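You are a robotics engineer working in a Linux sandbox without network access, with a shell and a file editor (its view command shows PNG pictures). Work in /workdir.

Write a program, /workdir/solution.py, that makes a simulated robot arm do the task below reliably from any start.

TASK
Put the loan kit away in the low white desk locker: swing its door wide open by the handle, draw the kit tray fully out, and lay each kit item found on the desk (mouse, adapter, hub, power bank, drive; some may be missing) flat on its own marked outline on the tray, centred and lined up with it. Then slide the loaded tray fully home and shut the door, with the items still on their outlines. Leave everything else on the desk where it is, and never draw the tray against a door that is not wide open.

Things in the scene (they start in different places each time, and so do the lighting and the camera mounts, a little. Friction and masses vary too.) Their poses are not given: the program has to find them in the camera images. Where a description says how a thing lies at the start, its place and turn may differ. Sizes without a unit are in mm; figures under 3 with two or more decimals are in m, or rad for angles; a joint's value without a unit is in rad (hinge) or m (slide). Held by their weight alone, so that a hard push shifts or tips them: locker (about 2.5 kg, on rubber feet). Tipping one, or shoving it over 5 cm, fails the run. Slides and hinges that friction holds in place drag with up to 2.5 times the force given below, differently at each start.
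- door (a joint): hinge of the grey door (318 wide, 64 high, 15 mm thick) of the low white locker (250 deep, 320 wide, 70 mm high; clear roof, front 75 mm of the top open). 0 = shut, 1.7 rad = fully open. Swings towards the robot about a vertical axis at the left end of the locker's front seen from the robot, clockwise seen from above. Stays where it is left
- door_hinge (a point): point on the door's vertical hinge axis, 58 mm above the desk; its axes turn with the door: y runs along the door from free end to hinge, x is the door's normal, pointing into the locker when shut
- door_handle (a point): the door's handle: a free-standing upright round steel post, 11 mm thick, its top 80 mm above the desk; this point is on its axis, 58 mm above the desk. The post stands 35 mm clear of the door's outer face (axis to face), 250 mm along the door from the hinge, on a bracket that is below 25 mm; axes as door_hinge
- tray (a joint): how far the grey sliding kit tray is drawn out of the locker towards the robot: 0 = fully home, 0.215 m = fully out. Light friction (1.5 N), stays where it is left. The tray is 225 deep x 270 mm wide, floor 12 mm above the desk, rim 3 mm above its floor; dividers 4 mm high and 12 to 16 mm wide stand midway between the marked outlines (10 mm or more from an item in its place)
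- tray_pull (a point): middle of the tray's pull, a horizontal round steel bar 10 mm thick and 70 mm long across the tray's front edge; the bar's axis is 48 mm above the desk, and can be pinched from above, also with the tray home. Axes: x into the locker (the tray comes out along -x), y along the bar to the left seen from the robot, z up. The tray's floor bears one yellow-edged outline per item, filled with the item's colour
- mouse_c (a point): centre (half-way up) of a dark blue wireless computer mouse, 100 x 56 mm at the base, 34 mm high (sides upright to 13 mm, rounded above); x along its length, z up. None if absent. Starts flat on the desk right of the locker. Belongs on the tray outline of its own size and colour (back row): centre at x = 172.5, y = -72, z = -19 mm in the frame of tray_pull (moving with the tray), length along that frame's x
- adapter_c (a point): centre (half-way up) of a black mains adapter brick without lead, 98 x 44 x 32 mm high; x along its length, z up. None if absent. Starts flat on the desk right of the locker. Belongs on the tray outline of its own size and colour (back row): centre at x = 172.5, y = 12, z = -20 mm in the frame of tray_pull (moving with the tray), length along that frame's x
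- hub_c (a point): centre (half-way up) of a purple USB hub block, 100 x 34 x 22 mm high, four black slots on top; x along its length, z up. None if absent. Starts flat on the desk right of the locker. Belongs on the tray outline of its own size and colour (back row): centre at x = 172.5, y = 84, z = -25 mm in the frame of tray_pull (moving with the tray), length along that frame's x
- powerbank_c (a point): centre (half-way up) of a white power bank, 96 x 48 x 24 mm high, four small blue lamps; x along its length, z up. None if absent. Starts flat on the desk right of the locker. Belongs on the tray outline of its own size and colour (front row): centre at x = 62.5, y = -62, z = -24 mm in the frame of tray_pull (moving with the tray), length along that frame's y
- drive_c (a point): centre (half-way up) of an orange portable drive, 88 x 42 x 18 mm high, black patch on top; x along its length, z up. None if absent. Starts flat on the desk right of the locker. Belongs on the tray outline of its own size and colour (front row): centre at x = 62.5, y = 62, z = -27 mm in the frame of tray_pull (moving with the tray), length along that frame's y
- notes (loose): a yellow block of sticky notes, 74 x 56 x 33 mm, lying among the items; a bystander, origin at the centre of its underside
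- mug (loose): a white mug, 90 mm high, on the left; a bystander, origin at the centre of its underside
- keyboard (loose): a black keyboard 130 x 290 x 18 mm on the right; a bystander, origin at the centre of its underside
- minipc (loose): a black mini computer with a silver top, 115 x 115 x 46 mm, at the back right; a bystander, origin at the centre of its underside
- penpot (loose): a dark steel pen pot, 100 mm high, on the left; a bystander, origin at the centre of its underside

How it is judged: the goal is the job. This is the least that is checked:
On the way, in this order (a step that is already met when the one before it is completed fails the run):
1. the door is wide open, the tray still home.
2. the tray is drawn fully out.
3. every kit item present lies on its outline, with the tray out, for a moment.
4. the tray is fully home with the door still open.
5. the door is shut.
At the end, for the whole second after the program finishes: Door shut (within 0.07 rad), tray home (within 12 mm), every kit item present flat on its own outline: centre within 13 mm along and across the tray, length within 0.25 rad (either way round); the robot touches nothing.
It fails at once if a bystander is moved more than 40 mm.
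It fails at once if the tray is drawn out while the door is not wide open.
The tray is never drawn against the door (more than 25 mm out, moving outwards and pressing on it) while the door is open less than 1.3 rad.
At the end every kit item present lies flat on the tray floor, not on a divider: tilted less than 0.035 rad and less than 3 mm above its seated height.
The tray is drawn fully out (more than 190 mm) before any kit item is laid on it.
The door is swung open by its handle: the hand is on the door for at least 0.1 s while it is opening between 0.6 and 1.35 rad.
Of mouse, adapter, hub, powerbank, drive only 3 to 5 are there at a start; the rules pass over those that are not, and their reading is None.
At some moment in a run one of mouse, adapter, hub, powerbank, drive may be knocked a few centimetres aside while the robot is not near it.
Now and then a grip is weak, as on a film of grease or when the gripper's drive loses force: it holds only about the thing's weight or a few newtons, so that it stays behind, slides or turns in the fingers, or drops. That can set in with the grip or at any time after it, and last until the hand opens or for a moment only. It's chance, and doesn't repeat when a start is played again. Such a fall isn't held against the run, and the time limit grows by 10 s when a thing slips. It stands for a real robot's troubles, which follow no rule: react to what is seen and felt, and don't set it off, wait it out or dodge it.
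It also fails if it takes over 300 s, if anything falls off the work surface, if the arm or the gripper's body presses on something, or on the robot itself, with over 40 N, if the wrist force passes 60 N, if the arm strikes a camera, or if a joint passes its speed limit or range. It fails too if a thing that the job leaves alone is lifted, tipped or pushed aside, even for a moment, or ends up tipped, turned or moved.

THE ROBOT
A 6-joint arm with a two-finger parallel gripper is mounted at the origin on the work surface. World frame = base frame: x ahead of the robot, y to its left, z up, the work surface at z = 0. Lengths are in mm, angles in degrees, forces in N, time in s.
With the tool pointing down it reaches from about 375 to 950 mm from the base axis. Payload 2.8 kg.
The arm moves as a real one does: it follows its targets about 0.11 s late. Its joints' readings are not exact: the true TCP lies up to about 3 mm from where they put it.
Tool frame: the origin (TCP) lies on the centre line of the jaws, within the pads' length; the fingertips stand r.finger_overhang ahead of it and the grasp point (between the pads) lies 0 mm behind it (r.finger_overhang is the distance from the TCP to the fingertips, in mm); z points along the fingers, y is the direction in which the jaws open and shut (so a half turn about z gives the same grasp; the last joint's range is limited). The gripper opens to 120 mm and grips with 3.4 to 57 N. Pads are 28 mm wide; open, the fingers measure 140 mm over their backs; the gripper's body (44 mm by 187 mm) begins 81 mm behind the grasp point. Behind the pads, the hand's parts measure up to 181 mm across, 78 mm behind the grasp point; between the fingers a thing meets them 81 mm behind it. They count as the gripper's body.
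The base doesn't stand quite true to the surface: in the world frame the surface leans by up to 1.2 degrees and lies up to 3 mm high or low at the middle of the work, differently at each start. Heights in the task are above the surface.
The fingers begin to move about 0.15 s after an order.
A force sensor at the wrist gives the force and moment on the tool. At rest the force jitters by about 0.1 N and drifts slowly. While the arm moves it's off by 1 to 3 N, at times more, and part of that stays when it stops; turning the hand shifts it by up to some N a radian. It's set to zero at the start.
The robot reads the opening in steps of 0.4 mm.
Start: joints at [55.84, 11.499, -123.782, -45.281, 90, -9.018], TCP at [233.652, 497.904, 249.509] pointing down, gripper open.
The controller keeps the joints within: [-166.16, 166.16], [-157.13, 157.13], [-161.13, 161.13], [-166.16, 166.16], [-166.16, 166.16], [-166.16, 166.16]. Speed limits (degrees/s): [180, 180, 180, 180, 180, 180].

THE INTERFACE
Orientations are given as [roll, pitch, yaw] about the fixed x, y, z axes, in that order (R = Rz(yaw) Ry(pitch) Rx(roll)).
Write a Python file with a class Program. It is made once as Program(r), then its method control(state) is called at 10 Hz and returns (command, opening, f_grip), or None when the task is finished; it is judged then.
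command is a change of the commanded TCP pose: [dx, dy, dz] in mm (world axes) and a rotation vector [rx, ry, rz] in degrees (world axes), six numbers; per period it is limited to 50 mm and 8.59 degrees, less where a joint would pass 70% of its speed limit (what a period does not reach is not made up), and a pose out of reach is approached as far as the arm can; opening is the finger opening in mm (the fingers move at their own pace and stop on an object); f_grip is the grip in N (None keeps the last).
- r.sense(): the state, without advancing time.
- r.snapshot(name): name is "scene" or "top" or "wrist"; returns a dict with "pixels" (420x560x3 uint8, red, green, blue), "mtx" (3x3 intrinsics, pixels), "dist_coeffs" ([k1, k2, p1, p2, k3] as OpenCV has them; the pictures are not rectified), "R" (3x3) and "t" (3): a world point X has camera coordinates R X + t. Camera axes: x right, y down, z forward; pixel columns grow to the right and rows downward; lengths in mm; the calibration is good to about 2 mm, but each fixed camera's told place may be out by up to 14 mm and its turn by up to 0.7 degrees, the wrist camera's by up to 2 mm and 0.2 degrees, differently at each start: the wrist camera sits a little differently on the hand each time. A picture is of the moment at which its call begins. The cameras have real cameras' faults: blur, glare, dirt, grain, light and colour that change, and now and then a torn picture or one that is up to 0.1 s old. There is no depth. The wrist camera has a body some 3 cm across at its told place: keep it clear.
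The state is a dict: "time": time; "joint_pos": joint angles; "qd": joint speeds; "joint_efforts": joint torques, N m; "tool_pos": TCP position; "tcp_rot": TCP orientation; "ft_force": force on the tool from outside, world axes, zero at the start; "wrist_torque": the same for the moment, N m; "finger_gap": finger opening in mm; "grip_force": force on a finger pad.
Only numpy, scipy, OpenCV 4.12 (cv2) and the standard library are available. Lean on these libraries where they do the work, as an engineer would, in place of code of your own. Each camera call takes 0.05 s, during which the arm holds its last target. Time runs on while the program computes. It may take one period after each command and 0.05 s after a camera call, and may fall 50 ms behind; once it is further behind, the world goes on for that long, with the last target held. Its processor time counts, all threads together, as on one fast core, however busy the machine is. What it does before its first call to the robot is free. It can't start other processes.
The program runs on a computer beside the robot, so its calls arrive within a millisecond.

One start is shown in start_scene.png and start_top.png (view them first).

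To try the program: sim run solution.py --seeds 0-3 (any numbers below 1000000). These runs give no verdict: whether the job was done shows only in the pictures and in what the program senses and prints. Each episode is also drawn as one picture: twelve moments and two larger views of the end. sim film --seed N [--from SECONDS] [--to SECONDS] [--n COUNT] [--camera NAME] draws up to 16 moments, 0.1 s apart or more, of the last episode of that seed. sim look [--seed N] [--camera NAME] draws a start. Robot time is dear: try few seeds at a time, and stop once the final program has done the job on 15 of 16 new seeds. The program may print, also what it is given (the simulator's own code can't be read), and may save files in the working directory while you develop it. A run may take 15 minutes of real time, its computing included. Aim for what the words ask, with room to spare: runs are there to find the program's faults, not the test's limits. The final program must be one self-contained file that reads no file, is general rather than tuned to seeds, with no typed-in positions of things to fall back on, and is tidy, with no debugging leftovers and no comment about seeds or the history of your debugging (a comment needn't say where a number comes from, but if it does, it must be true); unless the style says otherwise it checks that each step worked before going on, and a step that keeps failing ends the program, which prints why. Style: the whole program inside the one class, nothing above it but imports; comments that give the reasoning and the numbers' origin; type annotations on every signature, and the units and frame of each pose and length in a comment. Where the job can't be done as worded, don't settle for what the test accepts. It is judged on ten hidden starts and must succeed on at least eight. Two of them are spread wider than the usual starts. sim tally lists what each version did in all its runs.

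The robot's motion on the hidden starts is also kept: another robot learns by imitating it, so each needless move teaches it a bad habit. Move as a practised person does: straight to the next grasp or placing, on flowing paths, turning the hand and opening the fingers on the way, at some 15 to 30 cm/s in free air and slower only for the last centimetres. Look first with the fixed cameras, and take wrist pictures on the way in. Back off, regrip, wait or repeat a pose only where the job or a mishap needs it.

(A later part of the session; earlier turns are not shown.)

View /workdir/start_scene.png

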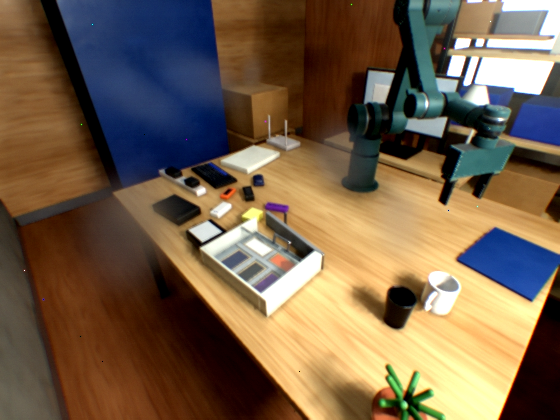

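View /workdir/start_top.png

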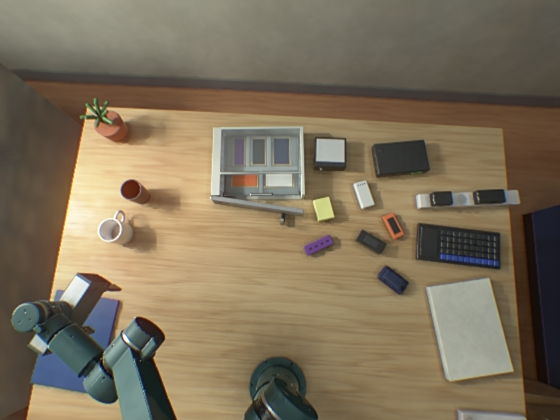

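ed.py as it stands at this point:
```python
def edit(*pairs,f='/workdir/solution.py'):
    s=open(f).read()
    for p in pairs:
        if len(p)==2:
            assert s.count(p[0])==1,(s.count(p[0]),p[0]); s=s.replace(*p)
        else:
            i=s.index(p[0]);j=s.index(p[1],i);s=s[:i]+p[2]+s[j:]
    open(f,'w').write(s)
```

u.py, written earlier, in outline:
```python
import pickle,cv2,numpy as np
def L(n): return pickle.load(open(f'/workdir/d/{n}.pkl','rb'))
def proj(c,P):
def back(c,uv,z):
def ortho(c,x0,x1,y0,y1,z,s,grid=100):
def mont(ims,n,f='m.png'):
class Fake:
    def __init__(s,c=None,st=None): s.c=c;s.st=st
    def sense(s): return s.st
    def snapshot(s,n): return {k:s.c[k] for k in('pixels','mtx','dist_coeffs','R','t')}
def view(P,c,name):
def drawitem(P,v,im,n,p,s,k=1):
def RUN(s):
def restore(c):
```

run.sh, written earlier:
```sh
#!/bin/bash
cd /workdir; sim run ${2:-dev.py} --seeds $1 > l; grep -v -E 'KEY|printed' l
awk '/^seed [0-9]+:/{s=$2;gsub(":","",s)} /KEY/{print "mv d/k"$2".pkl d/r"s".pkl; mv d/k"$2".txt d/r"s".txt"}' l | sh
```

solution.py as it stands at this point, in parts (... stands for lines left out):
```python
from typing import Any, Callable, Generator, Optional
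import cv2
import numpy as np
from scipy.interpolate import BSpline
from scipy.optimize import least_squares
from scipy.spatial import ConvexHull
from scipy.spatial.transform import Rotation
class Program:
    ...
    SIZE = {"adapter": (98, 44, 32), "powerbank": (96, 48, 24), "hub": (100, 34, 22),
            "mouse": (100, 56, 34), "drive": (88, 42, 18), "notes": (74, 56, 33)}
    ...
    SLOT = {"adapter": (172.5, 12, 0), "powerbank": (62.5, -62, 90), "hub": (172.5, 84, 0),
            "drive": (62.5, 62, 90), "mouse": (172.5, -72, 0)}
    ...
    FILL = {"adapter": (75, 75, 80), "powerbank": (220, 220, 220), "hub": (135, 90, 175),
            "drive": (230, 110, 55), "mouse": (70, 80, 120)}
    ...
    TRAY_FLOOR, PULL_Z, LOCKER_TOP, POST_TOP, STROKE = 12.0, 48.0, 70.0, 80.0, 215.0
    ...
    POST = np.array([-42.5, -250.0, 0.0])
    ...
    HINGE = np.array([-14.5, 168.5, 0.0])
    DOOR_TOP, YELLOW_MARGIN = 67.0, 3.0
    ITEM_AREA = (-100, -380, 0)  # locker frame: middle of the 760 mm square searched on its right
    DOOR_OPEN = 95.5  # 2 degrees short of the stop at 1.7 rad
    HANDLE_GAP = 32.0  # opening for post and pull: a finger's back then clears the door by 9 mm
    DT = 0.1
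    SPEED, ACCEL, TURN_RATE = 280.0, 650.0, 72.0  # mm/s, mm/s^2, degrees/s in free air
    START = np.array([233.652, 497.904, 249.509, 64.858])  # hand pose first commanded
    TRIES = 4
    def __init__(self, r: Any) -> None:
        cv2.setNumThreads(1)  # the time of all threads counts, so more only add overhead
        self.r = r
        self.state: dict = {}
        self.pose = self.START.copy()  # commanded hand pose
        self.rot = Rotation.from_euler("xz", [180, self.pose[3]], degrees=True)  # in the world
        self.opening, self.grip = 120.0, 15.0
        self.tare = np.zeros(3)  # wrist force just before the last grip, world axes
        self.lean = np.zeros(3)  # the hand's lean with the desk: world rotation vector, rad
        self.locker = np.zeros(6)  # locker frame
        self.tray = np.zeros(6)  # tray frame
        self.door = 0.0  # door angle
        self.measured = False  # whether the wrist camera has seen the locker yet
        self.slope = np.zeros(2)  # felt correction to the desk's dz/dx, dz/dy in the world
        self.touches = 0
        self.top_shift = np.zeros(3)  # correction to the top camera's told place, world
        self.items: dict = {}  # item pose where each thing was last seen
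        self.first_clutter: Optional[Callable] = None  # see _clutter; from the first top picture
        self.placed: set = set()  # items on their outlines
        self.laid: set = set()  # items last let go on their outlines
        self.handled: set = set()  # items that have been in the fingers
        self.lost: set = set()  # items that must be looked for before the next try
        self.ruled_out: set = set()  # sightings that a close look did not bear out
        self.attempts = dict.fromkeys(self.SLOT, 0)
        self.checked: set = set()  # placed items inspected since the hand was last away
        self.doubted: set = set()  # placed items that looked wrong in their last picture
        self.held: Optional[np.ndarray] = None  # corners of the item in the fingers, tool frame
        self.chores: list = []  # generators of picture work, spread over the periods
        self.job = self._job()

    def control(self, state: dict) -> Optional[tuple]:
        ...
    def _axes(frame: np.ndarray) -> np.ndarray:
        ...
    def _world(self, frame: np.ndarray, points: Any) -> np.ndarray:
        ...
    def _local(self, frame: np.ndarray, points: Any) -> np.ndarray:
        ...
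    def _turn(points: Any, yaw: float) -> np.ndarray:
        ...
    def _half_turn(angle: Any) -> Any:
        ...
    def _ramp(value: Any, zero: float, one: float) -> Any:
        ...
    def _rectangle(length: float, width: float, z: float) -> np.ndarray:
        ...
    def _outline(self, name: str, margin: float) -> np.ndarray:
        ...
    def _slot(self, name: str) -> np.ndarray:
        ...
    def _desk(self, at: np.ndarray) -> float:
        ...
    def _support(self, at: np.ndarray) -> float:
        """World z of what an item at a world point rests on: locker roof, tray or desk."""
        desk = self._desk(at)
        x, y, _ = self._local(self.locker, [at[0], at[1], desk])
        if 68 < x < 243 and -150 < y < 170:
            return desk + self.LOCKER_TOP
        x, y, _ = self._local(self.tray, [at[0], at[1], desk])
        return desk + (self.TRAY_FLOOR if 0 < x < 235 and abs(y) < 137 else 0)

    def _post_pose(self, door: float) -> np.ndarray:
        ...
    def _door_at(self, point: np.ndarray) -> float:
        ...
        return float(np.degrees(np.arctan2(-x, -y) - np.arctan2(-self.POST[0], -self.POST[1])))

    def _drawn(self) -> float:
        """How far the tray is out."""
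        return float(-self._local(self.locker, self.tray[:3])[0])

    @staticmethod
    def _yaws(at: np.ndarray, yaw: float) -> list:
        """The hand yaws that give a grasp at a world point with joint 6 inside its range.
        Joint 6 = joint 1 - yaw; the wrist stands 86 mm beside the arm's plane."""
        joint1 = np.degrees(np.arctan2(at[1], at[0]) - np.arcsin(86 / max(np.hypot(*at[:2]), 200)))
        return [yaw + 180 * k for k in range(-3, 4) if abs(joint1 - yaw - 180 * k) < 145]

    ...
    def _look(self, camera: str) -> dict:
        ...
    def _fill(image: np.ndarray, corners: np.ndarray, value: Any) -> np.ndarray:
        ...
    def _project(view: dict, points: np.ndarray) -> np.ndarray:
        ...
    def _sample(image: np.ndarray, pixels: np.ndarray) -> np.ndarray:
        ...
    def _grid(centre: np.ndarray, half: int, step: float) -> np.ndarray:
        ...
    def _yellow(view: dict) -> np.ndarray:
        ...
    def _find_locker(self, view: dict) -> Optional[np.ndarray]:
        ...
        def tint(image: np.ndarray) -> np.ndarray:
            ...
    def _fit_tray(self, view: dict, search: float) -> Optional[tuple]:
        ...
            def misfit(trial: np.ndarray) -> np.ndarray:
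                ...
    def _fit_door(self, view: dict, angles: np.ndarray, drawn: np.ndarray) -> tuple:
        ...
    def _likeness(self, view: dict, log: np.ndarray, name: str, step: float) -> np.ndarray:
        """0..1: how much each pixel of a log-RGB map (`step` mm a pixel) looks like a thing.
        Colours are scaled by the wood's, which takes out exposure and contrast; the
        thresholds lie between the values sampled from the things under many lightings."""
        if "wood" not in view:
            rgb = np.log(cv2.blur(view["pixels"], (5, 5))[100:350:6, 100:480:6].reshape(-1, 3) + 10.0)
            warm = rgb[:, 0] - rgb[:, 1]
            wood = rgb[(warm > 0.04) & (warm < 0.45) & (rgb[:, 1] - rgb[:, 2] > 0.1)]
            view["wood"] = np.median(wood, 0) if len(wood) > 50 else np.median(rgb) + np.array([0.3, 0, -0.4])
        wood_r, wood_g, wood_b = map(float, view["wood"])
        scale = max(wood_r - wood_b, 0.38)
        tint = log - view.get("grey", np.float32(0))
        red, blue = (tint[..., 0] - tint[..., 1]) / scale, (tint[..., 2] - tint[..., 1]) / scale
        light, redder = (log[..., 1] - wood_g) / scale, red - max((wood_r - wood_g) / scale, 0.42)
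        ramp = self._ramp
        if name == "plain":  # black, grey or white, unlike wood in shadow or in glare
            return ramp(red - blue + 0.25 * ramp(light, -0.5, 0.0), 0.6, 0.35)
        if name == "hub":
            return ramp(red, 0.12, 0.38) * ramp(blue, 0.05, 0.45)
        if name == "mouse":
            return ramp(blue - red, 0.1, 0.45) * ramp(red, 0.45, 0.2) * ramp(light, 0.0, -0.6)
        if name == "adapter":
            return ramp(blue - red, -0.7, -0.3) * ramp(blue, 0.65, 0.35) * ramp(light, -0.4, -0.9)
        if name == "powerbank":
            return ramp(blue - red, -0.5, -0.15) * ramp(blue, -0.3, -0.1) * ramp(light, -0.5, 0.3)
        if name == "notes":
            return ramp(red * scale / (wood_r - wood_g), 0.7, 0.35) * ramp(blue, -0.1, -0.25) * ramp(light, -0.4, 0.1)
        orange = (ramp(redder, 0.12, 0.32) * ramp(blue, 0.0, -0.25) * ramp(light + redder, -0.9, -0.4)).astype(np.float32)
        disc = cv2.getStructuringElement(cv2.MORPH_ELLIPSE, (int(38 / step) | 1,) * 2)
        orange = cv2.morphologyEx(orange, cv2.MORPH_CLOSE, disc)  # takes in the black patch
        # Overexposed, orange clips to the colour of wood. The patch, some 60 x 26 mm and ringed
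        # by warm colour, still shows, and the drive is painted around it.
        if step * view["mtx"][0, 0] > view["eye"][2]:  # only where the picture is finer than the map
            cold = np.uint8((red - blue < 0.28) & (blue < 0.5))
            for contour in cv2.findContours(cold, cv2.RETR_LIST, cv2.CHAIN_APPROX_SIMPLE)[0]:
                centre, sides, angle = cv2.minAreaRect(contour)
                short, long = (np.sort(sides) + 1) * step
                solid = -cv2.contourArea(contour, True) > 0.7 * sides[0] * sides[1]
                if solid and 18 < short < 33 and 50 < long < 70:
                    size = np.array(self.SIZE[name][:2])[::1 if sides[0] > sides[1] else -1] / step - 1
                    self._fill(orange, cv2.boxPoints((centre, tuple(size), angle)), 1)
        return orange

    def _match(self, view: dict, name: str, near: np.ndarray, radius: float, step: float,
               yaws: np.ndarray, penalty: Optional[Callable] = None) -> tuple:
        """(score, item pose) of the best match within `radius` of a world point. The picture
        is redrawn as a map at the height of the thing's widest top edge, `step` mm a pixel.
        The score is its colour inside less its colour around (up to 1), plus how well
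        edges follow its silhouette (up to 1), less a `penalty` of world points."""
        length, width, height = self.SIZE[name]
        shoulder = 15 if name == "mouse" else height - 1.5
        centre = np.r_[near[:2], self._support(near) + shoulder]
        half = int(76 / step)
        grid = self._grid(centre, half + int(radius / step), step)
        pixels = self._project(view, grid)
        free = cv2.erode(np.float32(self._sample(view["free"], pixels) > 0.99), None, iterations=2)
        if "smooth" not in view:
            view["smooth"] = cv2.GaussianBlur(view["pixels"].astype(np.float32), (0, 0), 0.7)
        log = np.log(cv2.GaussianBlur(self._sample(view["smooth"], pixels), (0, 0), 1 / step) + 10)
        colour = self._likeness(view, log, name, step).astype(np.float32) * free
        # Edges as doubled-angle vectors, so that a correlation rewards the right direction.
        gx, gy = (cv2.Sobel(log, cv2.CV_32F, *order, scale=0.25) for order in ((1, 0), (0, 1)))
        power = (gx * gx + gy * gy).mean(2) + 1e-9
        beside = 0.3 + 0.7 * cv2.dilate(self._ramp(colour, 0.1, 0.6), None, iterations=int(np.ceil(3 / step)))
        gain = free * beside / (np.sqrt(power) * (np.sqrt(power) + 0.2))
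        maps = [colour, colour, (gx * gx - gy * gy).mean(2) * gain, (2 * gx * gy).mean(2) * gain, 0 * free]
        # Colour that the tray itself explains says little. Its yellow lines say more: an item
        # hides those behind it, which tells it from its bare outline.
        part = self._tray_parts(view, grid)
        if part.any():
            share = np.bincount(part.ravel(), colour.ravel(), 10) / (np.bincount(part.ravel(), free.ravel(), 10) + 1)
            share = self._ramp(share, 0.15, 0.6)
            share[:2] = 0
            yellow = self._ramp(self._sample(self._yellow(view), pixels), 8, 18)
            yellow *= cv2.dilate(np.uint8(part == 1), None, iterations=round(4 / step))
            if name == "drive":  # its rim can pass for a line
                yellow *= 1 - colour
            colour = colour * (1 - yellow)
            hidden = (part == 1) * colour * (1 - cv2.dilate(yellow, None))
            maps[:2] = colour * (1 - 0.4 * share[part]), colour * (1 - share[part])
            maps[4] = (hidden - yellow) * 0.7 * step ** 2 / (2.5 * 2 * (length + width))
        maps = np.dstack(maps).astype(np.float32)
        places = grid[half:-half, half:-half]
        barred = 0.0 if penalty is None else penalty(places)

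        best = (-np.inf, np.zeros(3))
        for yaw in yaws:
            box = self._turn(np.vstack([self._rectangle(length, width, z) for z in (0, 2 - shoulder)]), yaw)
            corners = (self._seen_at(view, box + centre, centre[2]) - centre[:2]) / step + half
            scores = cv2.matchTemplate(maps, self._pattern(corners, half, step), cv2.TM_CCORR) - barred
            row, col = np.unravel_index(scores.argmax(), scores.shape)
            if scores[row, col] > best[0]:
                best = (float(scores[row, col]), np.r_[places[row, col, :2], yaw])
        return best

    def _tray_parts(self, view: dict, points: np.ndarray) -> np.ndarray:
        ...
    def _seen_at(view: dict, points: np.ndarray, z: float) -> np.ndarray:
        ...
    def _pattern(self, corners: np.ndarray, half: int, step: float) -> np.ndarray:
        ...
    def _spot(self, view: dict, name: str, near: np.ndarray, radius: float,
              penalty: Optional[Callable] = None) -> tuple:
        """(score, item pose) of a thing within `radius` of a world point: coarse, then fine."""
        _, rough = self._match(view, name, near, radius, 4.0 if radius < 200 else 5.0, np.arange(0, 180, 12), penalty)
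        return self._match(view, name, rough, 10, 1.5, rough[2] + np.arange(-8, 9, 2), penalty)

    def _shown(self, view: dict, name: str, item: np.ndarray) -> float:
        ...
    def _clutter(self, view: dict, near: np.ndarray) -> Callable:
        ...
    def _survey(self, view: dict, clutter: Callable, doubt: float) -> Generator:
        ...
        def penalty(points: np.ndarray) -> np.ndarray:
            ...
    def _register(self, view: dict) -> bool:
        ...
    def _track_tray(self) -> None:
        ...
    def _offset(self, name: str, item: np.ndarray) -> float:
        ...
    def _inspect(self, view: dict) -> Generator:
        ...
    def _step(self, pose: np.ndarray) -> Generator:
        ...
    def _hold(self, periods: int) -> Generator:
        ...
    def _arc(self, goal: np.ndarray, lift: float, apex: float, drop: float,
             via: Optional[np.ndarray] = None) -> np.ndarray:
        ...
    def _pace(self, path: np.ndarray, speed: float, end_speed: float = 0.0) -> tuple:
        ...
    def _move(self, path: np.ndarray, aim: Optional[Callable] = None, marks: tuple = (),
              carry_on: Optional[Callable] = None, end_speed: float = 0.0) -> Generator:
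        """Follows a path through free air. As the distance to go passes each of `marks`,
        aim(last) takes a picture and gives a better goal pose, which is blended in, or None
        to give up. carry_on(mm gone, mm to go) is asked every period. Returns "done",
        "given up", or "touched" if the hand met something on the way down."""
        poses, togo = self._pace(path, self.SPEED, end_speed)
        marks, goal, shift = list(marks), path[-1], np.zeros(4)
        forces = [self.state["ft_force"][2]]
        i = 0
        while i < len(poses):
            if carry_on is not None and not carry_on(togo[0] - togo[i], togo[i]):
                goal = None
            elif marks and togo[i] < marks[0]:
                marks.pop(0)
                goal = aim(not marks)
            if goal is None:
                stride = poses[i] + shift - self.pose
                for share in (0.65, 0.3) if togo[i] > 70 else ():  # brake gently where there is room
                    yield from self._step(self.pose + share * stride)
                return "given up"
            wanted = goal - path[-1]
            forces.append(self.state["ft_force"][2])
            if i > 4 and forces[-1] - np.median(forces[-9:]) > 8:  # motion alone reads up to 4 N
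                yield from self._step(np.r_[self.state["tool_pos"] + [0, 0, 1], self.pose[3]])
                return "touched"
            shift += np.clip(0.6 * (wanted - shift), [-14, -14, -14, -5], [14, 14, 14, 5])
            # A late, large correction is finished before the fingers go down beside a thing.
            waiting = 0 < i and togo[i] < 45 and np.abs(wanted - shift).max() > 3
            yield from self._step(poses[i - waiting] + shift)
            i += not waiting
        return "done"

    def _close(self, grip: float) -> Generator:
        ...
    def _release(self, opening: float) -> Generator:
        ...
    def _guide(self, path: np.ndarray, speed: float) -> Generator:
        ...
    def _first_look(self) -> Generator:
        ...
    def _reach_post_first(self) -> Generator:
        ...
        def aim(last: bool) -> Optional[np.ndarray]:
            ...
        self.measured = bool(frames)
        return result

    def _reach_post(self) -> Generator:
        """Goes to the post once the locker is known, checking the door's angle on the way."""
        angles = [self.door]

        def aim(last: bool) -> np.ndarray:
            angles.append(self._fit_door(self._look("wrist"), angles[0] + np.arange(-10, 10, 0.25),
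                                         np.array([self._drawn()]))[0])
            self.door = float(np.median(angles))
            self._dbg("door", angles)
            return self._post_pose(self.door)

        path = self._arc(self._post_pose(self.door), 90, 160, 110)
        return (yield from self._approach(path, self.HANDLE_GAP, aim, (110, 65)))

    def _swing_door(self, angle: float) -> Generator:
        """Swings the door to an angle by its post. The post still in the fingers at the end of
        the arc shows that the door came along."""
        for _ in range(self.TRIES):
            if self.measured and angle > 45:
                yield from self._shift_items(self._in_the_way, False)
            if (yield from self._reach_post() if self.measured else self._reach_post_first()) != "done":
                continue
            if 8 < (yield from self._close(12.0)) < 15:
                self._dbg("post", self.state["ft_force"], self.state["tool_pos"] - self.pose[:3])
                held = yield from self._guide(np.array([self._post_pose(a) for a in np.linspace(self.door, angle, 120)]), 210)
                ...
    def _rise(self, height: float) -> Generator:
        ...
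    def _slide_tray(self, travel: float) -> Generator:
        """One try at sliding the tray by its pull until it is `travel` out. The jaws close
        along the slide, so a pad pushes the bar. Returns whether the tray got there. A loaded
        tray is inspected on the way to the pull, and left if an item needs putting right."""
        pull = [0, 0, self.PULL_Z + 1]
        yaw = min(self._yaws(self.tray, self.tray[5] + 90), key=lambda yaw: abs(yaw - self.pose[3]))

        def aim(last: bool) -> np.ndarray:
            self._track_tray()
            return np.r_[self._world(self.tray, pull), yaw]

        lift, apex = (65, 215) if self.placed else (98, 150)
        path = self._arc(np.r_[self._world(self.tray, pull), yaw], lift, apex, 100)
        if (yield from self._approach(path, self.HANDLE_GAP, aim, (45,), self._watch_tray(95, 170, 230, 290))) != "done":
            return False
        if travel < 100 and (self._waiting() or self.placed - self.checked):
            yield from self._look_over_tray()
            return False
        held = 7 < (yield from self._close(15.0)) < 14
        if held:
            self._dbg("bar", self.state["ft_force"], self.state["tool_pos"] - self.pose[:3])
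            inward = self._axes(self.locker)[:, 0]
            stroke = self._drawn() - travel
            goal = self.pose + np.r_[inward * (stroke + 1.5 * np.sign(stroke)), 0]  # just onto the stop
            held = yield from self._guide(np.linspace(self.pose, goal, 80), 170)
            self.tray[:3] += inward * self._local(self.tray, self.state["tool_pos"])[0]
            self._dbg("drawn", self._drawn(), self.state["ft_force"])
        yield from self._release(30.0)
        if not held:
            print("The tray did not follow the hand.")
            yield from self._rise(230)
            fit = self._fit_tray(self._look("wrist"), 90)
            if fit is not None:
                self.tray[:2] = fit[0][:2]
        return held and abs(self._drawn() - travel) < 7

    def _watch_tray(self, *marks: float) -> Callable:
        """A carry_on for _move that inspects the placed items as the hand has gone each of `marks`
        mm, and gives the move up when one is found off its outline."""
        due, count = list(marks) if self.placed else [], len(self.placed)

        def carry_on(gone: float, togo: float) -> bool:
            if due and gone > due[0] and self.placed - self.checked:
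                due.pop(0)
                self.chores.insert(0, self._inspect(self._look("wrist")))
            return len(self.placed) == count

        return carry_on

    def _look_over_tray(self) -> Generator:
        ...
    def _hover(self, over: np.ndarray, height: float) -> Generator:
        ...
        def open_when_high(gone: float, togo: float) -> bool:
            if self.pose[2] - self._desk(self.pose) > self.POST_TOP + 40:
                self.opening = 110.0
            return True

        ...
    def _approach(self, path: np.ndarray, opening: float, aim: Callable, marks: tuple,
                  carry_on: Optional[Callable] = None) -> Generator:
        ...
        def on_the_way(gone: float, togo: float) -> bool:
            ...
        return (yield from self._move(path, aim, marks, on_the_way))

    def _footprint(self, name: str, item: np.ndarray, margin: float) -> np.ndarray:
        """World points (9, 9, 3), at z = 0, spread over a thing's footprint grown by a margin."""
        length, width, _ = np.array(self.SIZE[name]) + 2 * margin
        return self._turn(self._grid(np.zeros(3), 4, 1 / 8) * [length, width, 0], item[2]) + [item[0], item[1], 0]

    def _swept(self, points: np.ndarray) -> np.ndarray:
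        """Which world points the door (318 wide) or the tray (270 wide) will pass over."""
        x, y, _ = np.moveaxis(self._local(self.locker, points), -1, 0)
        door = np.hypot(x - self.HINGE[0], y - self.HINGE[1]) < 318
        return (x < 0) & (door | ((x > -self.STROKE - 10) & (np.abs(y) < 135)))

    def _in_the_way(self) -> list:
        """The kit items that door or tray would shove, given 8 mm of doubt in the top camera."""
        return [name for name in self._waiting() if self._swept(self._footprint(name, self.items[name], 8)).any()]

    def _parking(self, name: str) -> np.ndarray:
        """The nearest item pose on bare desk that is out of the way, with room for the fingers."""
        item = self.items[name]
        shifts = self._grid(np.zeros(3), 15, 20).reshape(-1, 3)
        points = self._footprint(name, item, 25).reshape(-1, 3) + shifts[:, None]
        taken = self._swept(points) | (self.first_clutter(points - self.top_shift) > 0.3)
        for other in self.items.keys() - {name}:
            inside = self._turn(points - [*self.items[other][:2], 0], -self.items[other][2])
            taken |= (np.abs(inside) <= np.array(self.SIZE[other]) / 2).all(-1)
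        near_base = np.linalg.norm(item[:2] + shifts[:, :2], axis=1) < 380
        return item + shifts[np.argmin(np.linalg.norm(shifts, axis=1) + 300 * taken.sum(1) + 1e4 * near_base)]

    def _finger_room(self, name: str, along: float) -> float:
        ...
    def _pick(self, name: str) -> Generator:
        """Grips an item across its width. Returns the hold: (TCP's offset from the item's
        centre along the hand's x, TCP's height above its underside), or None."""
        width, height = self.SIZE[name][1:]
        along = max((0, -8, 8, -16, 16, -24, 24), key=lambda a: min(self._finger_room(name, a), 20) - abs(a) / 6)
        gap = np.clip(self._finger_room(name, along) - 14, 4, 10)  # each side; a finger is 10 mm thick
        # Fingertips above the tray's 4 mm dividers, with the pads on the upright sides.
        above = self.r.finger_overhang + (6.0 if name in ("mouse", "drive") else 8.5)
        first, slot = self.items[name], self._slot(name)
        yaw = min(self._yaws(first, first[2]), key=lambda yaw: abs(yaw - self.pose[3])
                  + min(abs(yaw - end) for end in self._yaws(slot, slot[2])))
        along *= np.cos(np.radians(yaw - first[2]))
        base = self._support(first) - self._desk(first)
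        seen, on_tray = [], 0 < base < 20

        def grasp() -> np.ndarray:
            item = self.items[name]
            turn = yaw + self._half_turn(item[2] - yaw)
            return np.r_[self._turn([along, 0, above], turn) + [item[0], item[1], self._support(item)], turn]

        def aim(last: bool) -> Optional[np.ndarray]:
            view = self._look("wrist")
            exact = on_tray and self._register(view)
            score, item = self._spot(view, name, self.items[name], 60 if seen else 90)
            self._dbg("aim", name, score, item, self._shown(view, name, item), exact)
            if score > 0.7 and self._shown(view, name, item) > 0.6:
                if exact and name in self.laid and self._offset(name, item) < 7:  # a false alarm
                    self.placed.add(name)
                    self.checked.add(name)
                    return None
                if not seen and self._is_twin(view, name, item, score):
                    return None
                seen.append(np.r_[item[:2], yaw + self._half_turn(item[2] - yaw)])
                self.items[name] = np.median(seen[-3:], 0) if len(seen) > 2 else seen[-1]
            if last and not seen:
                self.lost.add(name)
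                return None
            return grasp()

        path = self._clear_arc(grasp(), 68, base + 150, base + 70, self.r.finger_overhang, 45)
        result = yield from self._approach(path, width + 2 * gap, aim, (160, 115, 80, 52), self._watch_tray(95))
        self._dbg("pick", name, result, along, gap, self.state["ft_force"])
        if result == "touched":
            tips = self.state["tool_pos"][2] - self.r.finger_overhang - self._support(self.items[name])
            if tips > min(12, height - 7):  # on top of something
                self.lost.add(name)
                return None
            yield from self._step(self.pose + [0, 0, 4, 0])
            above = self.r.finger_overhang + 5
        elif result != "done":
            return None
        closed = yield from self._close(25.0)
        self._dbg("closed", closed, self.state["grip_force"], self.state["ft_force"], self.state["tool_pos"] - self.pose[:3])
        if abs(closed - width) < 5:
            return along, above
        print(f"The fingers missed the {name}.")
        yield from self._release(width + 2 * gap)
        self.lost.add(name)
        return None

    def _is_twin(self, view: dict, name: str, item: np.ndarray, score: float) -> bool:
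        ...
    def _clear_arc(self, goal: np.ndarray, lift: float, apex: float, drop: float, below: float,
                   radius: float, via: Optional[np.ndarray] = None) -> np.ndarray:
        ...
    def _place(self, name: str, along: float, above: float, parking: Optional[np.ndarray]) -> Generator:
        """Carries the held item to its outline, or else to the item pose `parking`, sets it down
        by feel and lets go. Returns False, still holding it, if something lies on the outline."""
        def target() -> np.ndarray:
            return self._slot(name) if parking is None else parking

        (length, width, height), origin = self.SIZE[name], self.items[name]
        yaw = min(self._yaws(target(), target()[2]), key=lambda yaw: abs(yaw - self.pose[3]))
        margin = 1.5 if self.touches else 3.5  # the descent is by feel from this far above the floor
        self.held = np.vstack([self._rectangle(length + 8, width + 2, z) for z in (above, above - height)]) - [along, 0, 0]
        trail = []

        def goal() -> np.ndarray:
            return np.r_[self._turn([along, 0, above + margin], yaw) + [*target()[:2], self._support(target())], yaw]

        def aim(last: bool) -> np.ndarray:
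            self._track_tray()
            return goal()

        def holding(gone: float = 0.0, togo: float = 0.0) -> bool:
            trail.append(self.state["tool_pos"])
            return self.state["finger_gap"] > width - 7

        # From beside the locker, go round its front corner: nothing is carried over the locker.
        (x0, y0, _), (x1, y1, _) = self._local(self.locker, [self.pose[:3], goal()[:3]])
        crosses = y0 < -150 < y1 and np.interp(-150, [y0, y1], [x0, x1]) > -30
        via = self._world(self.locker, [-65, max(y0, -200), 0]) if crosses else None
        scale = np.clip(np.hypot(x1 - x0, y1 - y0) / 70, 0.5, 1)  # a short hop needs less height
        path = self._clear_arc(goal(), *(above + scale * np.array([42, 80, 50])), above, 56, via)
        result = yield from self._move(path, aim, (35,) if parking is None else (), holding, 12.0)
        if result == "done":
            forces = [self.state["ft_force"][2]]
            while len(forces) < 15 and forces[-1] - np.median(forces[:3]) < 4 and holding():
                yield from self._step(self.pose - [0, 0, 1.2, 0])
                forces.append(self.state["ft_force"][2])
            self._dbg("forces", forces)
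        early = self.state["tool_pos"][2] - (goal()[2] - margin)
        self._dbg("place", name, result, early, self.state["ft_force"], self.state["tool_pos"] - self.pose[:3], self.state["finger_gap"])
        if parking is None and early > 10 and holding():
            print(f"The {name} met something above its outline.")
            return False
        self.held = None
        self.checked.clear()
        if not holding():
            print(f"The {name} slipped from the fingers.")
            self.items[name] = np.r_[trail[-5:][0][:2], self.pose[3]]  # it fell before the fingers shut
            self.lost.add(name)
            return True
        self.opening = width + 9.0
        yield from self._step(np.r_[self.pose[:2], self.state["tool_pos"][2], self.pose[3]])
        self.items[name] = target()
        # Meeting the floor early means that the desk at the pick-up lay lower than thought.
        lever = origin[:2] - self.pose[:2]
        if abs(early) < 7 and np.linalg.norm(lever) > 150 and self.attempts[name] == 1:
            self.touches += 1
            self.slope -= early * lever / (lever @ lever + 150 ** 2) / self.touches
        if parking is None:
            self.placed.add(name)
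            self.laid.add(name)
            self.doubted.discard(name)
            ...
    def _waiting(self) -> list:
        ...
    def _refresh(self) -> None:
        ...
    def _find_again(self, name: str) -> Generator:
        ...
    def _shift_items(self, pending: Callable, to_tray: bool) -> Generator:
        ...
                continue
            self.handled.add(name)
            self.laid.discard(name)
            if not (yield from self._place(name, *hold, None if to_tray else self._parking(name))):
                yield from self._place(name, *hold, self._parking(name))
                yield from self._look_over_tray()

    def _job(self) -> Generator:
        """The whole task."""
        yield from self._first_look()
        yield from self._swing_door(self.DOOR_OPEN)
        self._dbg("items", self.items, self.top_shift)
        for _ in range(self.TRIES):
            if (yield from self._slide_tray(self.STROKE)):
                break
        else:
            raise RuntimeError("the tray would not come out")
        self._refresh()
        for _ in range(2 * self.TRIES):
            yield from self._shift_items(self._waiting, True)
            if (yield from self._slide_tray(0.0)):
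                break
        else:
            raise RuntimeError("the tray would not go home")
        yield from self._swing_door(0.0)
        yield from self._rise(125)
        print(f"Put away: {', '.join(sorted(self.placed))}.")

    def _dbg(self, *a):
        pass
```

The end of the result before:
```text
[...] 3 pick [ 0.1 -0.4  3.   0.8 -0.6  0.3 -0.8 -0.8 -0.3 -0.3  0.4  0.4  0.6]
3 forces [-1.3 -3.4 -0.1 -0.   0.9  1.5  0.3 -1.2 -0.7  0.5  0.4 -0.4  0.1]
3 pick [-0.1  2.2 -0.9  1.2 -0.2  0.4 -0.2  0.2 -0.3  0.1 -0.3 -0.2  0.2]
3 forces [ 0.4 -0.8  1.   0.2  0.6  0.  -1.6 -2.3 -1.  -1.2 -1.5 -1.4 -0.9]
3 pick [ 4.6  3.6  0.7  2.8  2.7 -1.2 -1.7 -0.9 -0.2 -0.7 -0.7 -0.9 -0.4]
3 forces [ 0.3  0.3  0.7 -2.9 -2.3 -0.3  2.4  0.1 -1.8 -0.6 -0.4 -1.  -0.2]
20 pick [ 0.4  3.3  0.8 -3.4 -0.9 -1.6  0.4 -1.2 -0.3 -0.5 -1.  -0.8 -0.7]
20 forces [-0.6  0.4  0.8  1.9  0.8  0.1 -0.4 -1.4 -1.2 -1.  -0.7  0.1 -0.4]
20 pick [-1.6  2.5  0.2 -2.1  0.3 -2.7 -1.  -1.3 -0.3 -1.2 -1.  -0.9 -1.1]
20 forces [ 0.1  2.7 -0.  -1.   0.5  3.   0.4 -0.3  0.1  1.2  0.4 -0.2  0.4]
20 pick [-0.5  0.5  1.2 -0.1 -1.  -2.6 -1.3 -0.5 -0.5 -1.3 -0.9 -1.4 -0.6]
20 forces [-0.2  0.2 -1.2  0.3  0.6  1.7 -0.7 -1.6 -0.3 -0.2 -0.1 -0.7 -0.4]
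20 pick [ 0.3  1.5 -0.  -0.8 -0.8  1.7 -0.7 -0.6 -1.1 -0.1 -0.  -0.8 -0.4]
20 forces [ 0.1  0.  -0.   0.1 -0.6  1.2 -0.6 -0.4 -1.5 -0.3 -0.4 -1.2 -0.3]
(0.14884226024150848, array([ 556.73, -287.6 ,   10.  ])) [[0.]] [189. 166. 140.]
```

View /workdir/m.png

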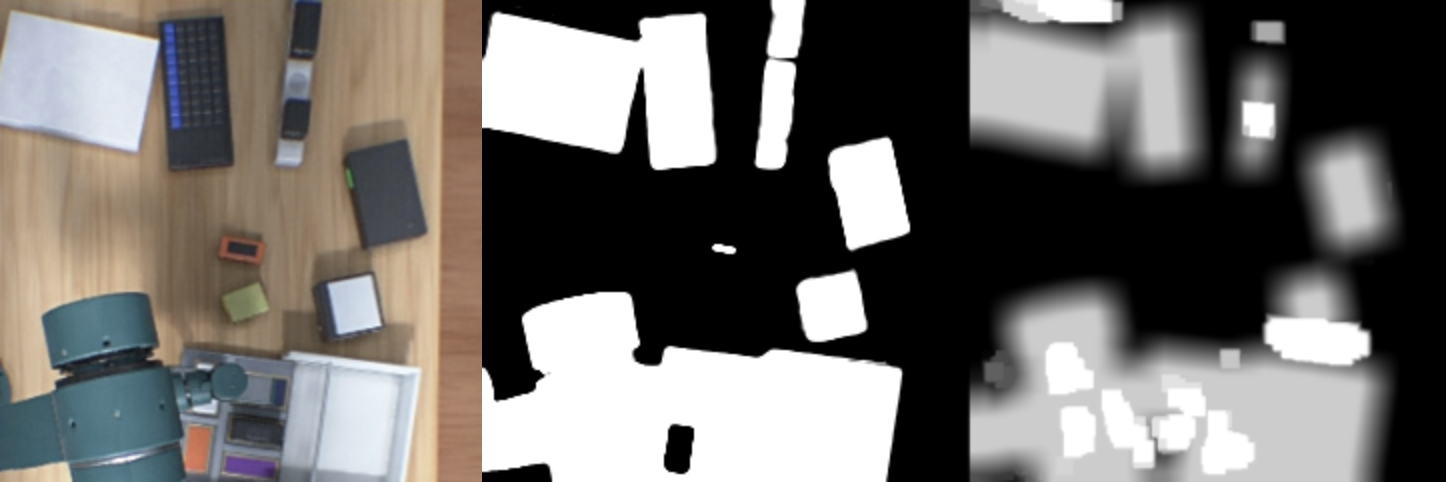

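```bash
cd /workdir; python3 - <<'E'
from ed import edit
edit(
('''        orange = (ramp(redder, 0.12, 0.32) * ramp(blue, 0.0, -0.25) * ramp(light + redder, -0.9, -0.4)).astype(np.float32)
''','''        lit = ramp(light + np.maximum(redder, 4 * redder - 0.9), -0.9, -0.4)  # wood in shadow is reddish too
        orange = (ramp(redder, 0.12, 0.32) * ramp(blue, 0.0, -0.25) * lit).astype(np.float32)
'''),
('maps = np.dstack(maps).astype','maps = np.dstack(maps if part.any() else maps[:4]).astype'),
('''            scores = cv2.matchTemplate(maps, self._pattern(corners, half, step), cv2.TM_CCORR) - barred
''','''            pattern = self._pattern(corners, half, step)[..., :maps.shape[2]]
            scores = cv2.matchTemplate(maps, pattern, cv2.TM_CCORR) - barred
'''),
('np.arange(-8, 9, 2)','np.arange(-6, 7, 3)'),
('def _yaws(at: np.ndarray, yaw: float)','def _yaws(at: np.ndarray, yaw: float, limit: float = 142.0)'),('< 145]','< limit]'),
('with joint 6 inside its range.','with joint 6 within +-`limit`.'),
('self._yaws(target(), target()[2])','self._yaws(target(), target()[2], 158)'),
('''            if i > 4 and forces[-1] - np.median(forces[-9:]) > 8:  # motion alone reads up to 4 N
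''','''            # Motion alone reads up to 5 N, but little over 1 N on the last, slow stretch.
            self.weight = float(np.median(forces[-16:]))
            if i > 4 and (forces[-1] > self.weight + 8 or (togo[i] < 15 and min(forces[-2:]) > self.weight + 2.6)):
'''),
('''        self.lean = np.zeros(3)''','''        self.weight = 0.0  # upward wrist force during the last free move
        self.lean = np.zeros(3)'''),
('''        def aim(last: bool) -> np.ndarray:
            self._track_tray()
            return goal()
''','''        # From beside''','''        def aim(last: bool) -> np.ndarray:
            if last:
                self._track_tray()
            elif self.placed:  # one of them may have been knocked onto this outline
                self.chores.insert(0, self._inspect(self._look("wrist")))
            return goal()

        def holding() -> bool:
            return self.state["finger_gap"] > width - 7

        def carry_on(gone: float, togo: float) -> bool:
            trail.append(self.state["tool_pos"])
            strays = self.laid - self.placed if parking is None else set()
            return holding() and not self._covered(self._footprint(name, target(), 14), strays).any()

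'''),
('''        trail = []
''','''        self.checked.clear()
        trail = []
'''),
('        result = yield from self._move(path, aim, (35,)','        early =','''        result = yield from self._move(path, aim, (100, 35) if parking is None else (), carry_on, 12.0)
        if result == "done":
            # Some 3 N on the drawn tray rock the locker, so the touch is light and its depth bounded.
            forces = [self.state["ft_force"][2]]
            while forces[-1] < min(np.mean(forces[:2]), self.weight + 0.7) + 1.6 and len(forces) < 2 * margin + 4:
                yield from self._step(self.pose - [0, 0, 1.0, 0])
                forces.append(self.state["ft_force"][2])
            self._dbg("forces", self.weight, forces)
'''),
('''        if parking is None and early > 10 and holding():
            print(f"The {name} met something above its outline.")
''','''        if parking is None and holding() and (result == "given up" or (result == "touched" and early > 9)):
            print(f"Something lies on the outline of the {name}.")
'''),
('''        self.opening = width + 9.0
        yield from self._step(np.r_[self.pose[:2], self.state["tool_pos"][2], self.pose[3]])
''','''        self.opening = width + 9.0
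        yield from self._step(np.r_[self.pose[:2], self.state["tool_pos"][2] + 0.3, self.pose[3]])
'''),
('abs(early) < 7 and','abs(early) < margin + 2 and'),
('''        lift, apex = (65, 215)''','''        if travel < 100''','''        watch = self._watch_tray(*range(95, 400, 50))

        def carry_on(gone: float, togo: float) -> bool:
            if self.placed - self.checked and gone > 75 and togo > 110:
                self.opening = self.VIEW_GAP
            return watch(gone, togo)

        lift, apex = (65, 215) if self.placed else (98, 150)
        path = self._arc(np.r_[self._world(self.tray, pull), yaw], lift, apex, 100)
        if (yield from self._approach(path, self.HANDLE_GAP, aim, (45,), carry_on)) != "done":
            return False
        while self.chores and self.placed - self.checked:
            yield from self._hold(1)
'''),
('self.opening = 110.0','self.opening = self.VIEW_GAP'),
('''
    DT = 0.1''','''    VIEW_GAP = 110.0  # opening that takes the fingers out of the wrist camera's view

    DT = 0.1'''),
('(160, 115, 80, 52)','(122, 84, 52)'),
('    def _job(','    def _dbg','''    def _job(self) -> Generator:
        """The whole task. The hand withdraws over the clear roof for a last look: the locker is
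        opened again only if an item has been knocked aside since the tray went home."""
        yield from self._first_look()
        for _ in range(2):
            yield from self._swing_door(self.DOOR_OPEN)
            self._dbg("items", self.items, self.top_shift)
            for _ in range(self.TRIES):
                if (yield from self._slide_tray(self.STROKE)):
                    break
            else:
                raise RuntimeError("the tray would not come out")
            self._refresh()
            for _ in range(2 * self.TRIES):
                yield from self._shift_items(self._waiting, True)
                if (yield from self._slide_tray(0.0)):
                    break
            else:
                raise RuntimeError("the tray would not go home")
            yield from self._swing_door(0.0)
            if (yield from self._last_look()):
                print(f"Put away: {', '.join(sorted(self.placed))}.")
                return
        raise RuntimeError("the items do not stay on their outlines")

    def _last_look(self) -> Generator:
        """Leaves the door and returns whether the items are still in place. The roof's sheen and
        its front bar spoil the view, so only a plain sighting well off an outline counts."""
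        yield from self._hover(self._world(self.tray, [70, 0, 0]), 200)
        view, count = self._look("wrist"), len(self.placed)
        for name in sorted(self.placed) if self._register(view) else ():
            score, item = self._spot(view, name, self._slot(name), 65)
            stayed = self._match(view, name, self._slot(name), 7.5, 1.5, self._slot(name)[2:])[0]
            self._dbg("last", name, score, stayed, self._offset(name, item))
            if score > max(0.8, stayed + 0.25) and self._offset(name, item) > 13:
                print(f"The {name} is off its outline.")
                self.placed.remove(name)
                self.items[name] = item
        return len(self.placed) == count

'''),
('''        if 68 < x < 243 and -150 < y < 170:''','''        if 68 < x < 243 and -150 < y < 170 and self._drawn() > 160:'''),
('''            self.tray[:3] += inward * self._local(self.tray, self.state["tool_pos"])[0]
''','''            self._shift_tray(inward * self._local(self.tray, self.state["tool_pos"])[0])
'''),
('self.tray[:2] = fit[0][:2]','self._shift_tray((fit[0] - self.tray)[:3] * [1, 1, 0])'),
('''    def _watch_tray(''','''    def _shift_tray(self, shift: np.ndarray) -> None:
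        """Records that the tray, with the items laid on it, has moved by a world vector."""
        self.tray[:3] += shift
        for name in self.laid:
            self.items[name] = self.items[name] + shift * [1, 1, 0]

    def _watch_tray('''),
('''[name for name in self._waiting() if self._swept(self._footprint(name, self.items[name], 8)).any()]''','''[name for name in self._waiting()
                if name not in self.laid and self._swept(self._footprint(name, self.items[name], 8)).any()]'''),
)
E
cat > sm.sh <<'E'
for s in "$@"; do echo "== $s"; grep -E ' (place|check|last|again|stop|drawn|door now|bar|post) |pick .*(given|touched)' d/r$s.txt | cut -c1-62 | paste - - ; grep ' aim ' d/r$s.txt | awk '{printf "%s%s ",substr($4,1,1),$5}'; echo; done
E
./run.sh 4-7; ./run.sh 0; sh sm.sh 4 5 6 7 0
```

```text
seed 4: ran (6.57 s, 0.28 s of it while the program computed)
  peaks (forces smoothed over 0.04 s; joint_speed as a share of its limit): {'wrist_N': 6.17, 'joint_speed': 0.28}
    Traceback (most recent call last):
      File "/workdir/dev.py", line 17, in control
        try: o=super().control(st)
               ~~~~~~~~~~~~~~~^^^^
      File "/workdir/solution.py", line 89, in control
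        return next(self.job, None)
      File "/workdir/solution.py", line 1181, in _job
        yield from self._swing_door(self.DOOR_OPEN)
      File "/workdir/solution.py", line 786, in _swing_door
        yield from self._shift_items(self._in_the_way, False)
      File "/workdir/solution.py", line 1172, in _shift_items
        if not (yield from self._place(name, *hold, None if to_tray else self._parking(name))):
                ^^^^^^^^^^^^^^^^^^^^^^^^^^^^^^^^^^^^^^^^^^^^^^^^^^^^^^^^^^^^^^^^^^^^^^^^^^^^^
      File "/workdir/solution.py", line 1078, in _place
        result = yield from self._move(path, aim, (100, 35) if parking is None else (), carry_on, 12.0)
                 ^^^^^^^^^^^^^^^^^^^^^^^^^^^^^^^^^^^^^^^^^^^^^^^^^^^^^^^^^^^^^^^^^^^^^^^^^^^^^^^^^^^^^^
      File "/workdir/solution.py", line 653, in _move
        if carry_on is not None and not carry_on(togo[0] - togo[i], togo[i]):
                                        ~~~~~~~~^^^^^^^^^^^^^^^^^^^^^^^^^^^^
      File "/workdir/solution.py", line 1070, in carry_on
        return holding() and not self._covered(self._footprint(name, target(), 14), strays).any()
                                 ^^^^^^^^^^^^^
    AttributeError: 'Program' object has no attribute '_covered'
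    
seed 5: ran (16.56 s, 0.36 s of it while the program computed)
  peaks (forces smoothed over 0.04 s; joint_speed as a share of its limit): {'wrist_N': 9.84, 'joint_speed': 0.6}
    Traceback (most recent call last):
      File "/workdir/dev.py", line 17, in control
        try: o=super().control(st)
               ~~~~~~~~~~~~~~~^^^^
      File "/workdir/solution.py", line 89, in control
        return next(self.job, None)
      File "/workdir/solution.py", line 1190, in _job
        yield from self._shift_items(self._waiting, True)
      File "/workdir/solution.py", line 1172, in _shift_items
        if not (yield from self._place(name, *hold, None if to_tray else self._parking(name))):
                ^^^^^^^^^^^^^^^^^^^^^^^^^^^^^^^^^^^^^^^^^^^^^^^^^^^^^^^^^^^^^^^^^^^^^^^^^^^^^
      File "/workdir/solution.py", line 1078, in _place
        result = yield from self._move(path, aim, (100, 35) if parking is None else (), carry_on, 12.0)
                 ^^^^^^^^^^^^^^^^^^^^^^^^^^^^^^^^^^^^^^^^^^^^^^^^^^^^^^^^^^^^^^^^^^^^^^^^^^^^^^^^^^^^^^
      File "/workdir/solution.py", line 653, in _move
        if carry_on is not None and not carry_on(togo[0] - togo[i], togo[i]):
                                        ~~~~~~~~^^^^^^^^^^^^^^^^^^^^^^^^^^^^
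      File "/workdir/solution.py", line 1070, in carry_on
        return holding() and not self._covered(self._footprint(name, target(), 14), strays).any()
                                 ^^^^^^^^^^^^^
    AttributeError: 'Program' object has no attribute '_covered'
    
seed 6: ran (16.42 s, 0.33 s of it while the program computed)
  peaks (forces smoothed over 0.04 s; joint_speed as a share of its limit): {'wrist_N': 9.78, 'joint_speed': 0.49}
    Traceback (most recent call last):
      File "/workdir/dev.py", line 17, in control
        try: o=super().control(st)
               ~~~~~~~~~~~~~~~^^^^
      File "/workdir/solution.py", line 89, in control
        return next(self.job, None)
      File "/workdir/solution.py", line 1190, in _job
        yield from self._shift_items(self._waiting, True)
      File "/workdir/solution.py", line 1172, in _shift_items
        if not (yield from self._place(name, *hold, None if to_tray else self._parking(name))):
                ^^^^^^^^^^^^^^^^^^^^^^^^^^^^^^^^^^^^^^^^^^^^^^^^^^^^^^^^^^^^^^^^^^^^^^^^^^^^^
      File "/workdir/solution.py", line 1078, in _place
        result = yield from self._move(path, aim, (100, 35) if parking is None else (), carry_on, 12.0)
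                 ^^^^^^^^^^^^^^^^^^^^^^^^^^^^^^^^^^^^^^^^^^^^^^^^^^^^^^^^^^^^^^^^^^^^^^^^^^^^^^^^^^^^^^
      File "/workdir/solution.py", line 653, in _move
        if carry_on is not None and not carry_on(togo[0] - togo[i], togo[i]):
                                        ~~~~~~~~^^^^^^^^^^^^^^^^^^^^^^^^^^^^
      File "/workdir/solution.py", line 1070, in carry_on
        return holding() and not self._covered(self._footprint(name, target(), 14), strays).any()
                                 ^^^^^^^^^^^^^
    AttributeError: 'Program' object has no attribute '_covered'
    
seed 7: ran (17.82 s, 0.37 s of it while the program computed)
  peaks (forces smoothed over 0.04 s; joint_speed as a share of its limit): {'wrist_N': 14.54, 'joint_speed': 0.42}
    Traceback (most recent call last):
      File "/workdir/dev.py", line 17, in control
        try: o=super().control(st)
               ~~~~~~~~~~~~~~~^^^^
      File "/workdir/solution.py", line 89, in control
        return next(self.job, None)
      File "/workdir/solution.py", line 1190, in _job
        yield from self._shift_items(self._waiting, True)
      File "/workdir/solution.py", line 1172, in _shift_items
        if not (yield from self._place(name, *hold, None if to_tray else self._parking(name))):
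                ^^^^^^^^^^^^^^^^^^^^^^^^^^^^^^^^^^^^^^^^^^^^^^^^^^^^^^^^^^^^^^^^^^^^^^^^^^^^^
      File "/workdir/solution.py", line 1078, in _place
        result = yield from self._move(path, aim, (100, 35) if parking is None else (), carry_on, 12.0)
                 ^^^^^^^^^^^^^^^^^^^^^^^^^^^^^^^^^^^^^^^^^^^^^^^^^^^^^^^^^^^^^^^^^^^^^^^^^^^^^^^^^^^^^^
      File "/workdir/solution.py", line 653, in _move
        if carry_on is not None and not carry_on(togo[0] - togo[i], togo[i]):
                                        ~~~~~~~~^^^^^^^^^^^^^^^^^^^^^^^^^^^^
      File "/workdir/solution.py", line 1070, in carry_on
        return holding() and not self._covered(self._footprint(name, target(), 14), strays).any()
                                 ^^^^^^^^^^^^^
    AttributeError: 'Program' object has no attribute '_covered'
    
seed 4 drawn, picture: /workdir/pics/film_38_4.png
seed 5 drawn, picture: /workdir/pics/film_38_5.png
seed 6 drawn, picture: /workdir/pics/film_38_6.png
seed 7 drawn, picture: /workdir/pics/film_38_7.png
4 run
seed 0: ran (16.72 s, 0.32 s of it while the program computed)
  peaks (forces smoothed over 0.04 s; joint_speed as a share of its limit): {'wrist_N': 11.46, 'joint_speed': 0.49}
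    Traceback (most recent call last):
      File "/workdir/dev.py", line 17, in control
        try: o=super().control(st)
               ~~~~~~~~~~~~~~~^^^^
      File "/workdir/solution.py", line 89, in control
        return next(self.job, None)
      File "/workdir/solution.py", line 1190, in _job
        yield from self._shift_items(self._waiting, True)
      File "/workdir/solution.py", line 1172, in _shift_items
        if not (yield from self._place(name, *hold, None if to_tray else self._parking(name))):
                ^^^^^^^^^^^^^^^^^^^^^^^^^^^^^^^^^^^^^^^^^^^^^^^^^^^^^^^^^^^^^^^^^^^^^^^^^^^^^
      File "/workdir/solution.py", line 1078, in _place
        result = yield from self._move(path, aim, (100, 35) if parking is None else (), carry_on, 12.0)
                 ^^^^^^^^^^^^^^^^^^^^^^^^^^^^^^^^^^^^^^^^^^^^^^^^^^^^^^^^^^^^^^^^^^^^^^^^^^^^^^^^^^^^^^
      File "/workdir/solution.py", line 653, in _move
        if carry_on is not None and not carry_on(togo[0] - togo[i], togo[i]):
                                        ~~~~~~~~^^^^^^^^^^^^^^^^^^^^^^^^^^^^
      File "/workdir/solution.py", line 1070, in carry_on
        return holding() and not self._covered(self._footprint(name, target(), 14), strays).any()
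                                 ^^^^^^^^^^^^^
    AttributeError: 'Program' object has no attribute '_covered'
    
seed 0 drawn, picture: /workdir/pics/film_39_0.png
1 run
== 4
p1.64 p1.64 p1.66 
== 5
4.2 #5 post [-0.3 -0.6  0.7] [ 0.2 -0.3  0.3]	7.0 #5 door now 95.10 [ 7.6 -1.3 -3.3]
10.1 #6 bar [ 0.3 -1.2  0.9] [0.2 0.  0.3]	12.1 #6 drawn 211.25 [ 3.   5.3 -4.9]
a1.33 a1.43 a1.37 
== 6
4.1 #5 post [-0.5  0.2 -0.8] [-0.6 -0.2 -0. ]	6.7 #5 door now 95.27 [ 7.7 -2.   1.6]
9.7 #6 bar [-0.3 -1.5  0.5] [0.2 0.1 0.4]	11.7 #6 drawn 212.04 [ 2.9  3.3 -5. ]
a1.53 a1.54 a1.43 
== 7
3.6 #5 post [-0.2  0.5  0.4] [0.3 0.  0.5]	6.4 #5 door now 95.21 [ 4.2 -1.4  5.3]
9.5 #6 bar [-0.7 -0.7 -0.1] [0.2 0.1 0.3]	11.5 #6 drawn 214.37 [2.3 3.6 2.7]
14.2 #8 pick adapter given up -0.00 10 [-2.9 -0.9  0.6]	
a0.72 p1.01 p1.45 p1.56 
== 0
3.8 #5 post [-0.8 -0.2 -0.1] [ 0.9 -0.2  0.6]	6.5 #5 door now 94.79 [ 3.6 -1.5  6.6]
9.5 #6 bar [ 0.6 -2.5 -0.5] [0.2 0.  0.4]	11.5 #6 drawn 214.45 [ 3.6 -0.4  1.5]
h1.47 h1.44 h1.23
```

```bash
cd /workdir; python3 - <<'E'
from ed import edit
edit(('''        for other in self.items.keys() - {name}:
''','        near_base','''        taken |= self._covered(points, self.items.keys() - {name})
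'''),
('    def _swept(','''    def _covered(self, points: np.ndarray, names: set) -> np.ndarray:
        """Which world points, at z = 0, lie under one of the named things."""
        covered = np.zeros(points.shape[:-1], bool)
        for name in names:
            inside = self._turn(points - [*self.items[name][:2], 0], -self.items[name][2])
            covered |= (np.abs(inside) <= np.array(self.SIZE[name]) / 2).all(-1)
        return covered

    def _swept('''))
E
cat > chk.py <<'E'
import re
s=open('solution.py').read()
d=re.findall(r'^    def (\w+)',s,re.M);import solution;P=solution.Program(None)
print('missing',{a for a in re.findall(r'self\.(\w+)',s) if not hasattr(P,a)},'dups',{x for x in d if d.count(x)>1},'unused',[x for x in d if 'self.'+x not in s],len(s.splitlines()))
E
python3 chk.py; tail -8 d/r7.txt; python3 -c "
from u import *
show(7,[7,8,9])
P,v=restore(RUN(7)['V'][8]);print([P._spot(v,n,P.items['adapter'],90) for n in('adapter','mouse')],np.exp(v['wood']))"
```

View /workdir/m.png

```text
missing set() dups set() unused ['__init__', 'control'] 1223
11.7 #7 refresh adapter 1.05 [ 442.4 -335.9   63. ] [ 442.4 -334.9   63. ]
14.0 #8 aim adapter 0.72 [ 451.4 -339.9   63. ] 1.00 False
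14.2 #8 pick adapter given up -0.00 10 [-2.9 -0.9  0.6]
14.8 #9 aim powerbank 1.01 [ 427.4 -187.4   78. ] 0.78 False
15.1 #10 aim powerbank 1.45 [ 428.4 -185.9   78. ] 0.99 False
15.3 #11 aim powerbank 1.56 [ 428.4 -185.9   78. ] 1.00 False
16.1 #11 pick powerbank done -0.00 10 [-1.6 -0.9  0.1]
16.4 #11 closed 48.08 24.96 [-1.1 -0.5  0.2] [0.2 0.  0.3]
[(0.7666442394256592, array([ 451.42, -339.85,   63.  ])), (1.066415548324585, array([ 450.42, -339.85,   63.  ]))] [145. 126.  96.]
```

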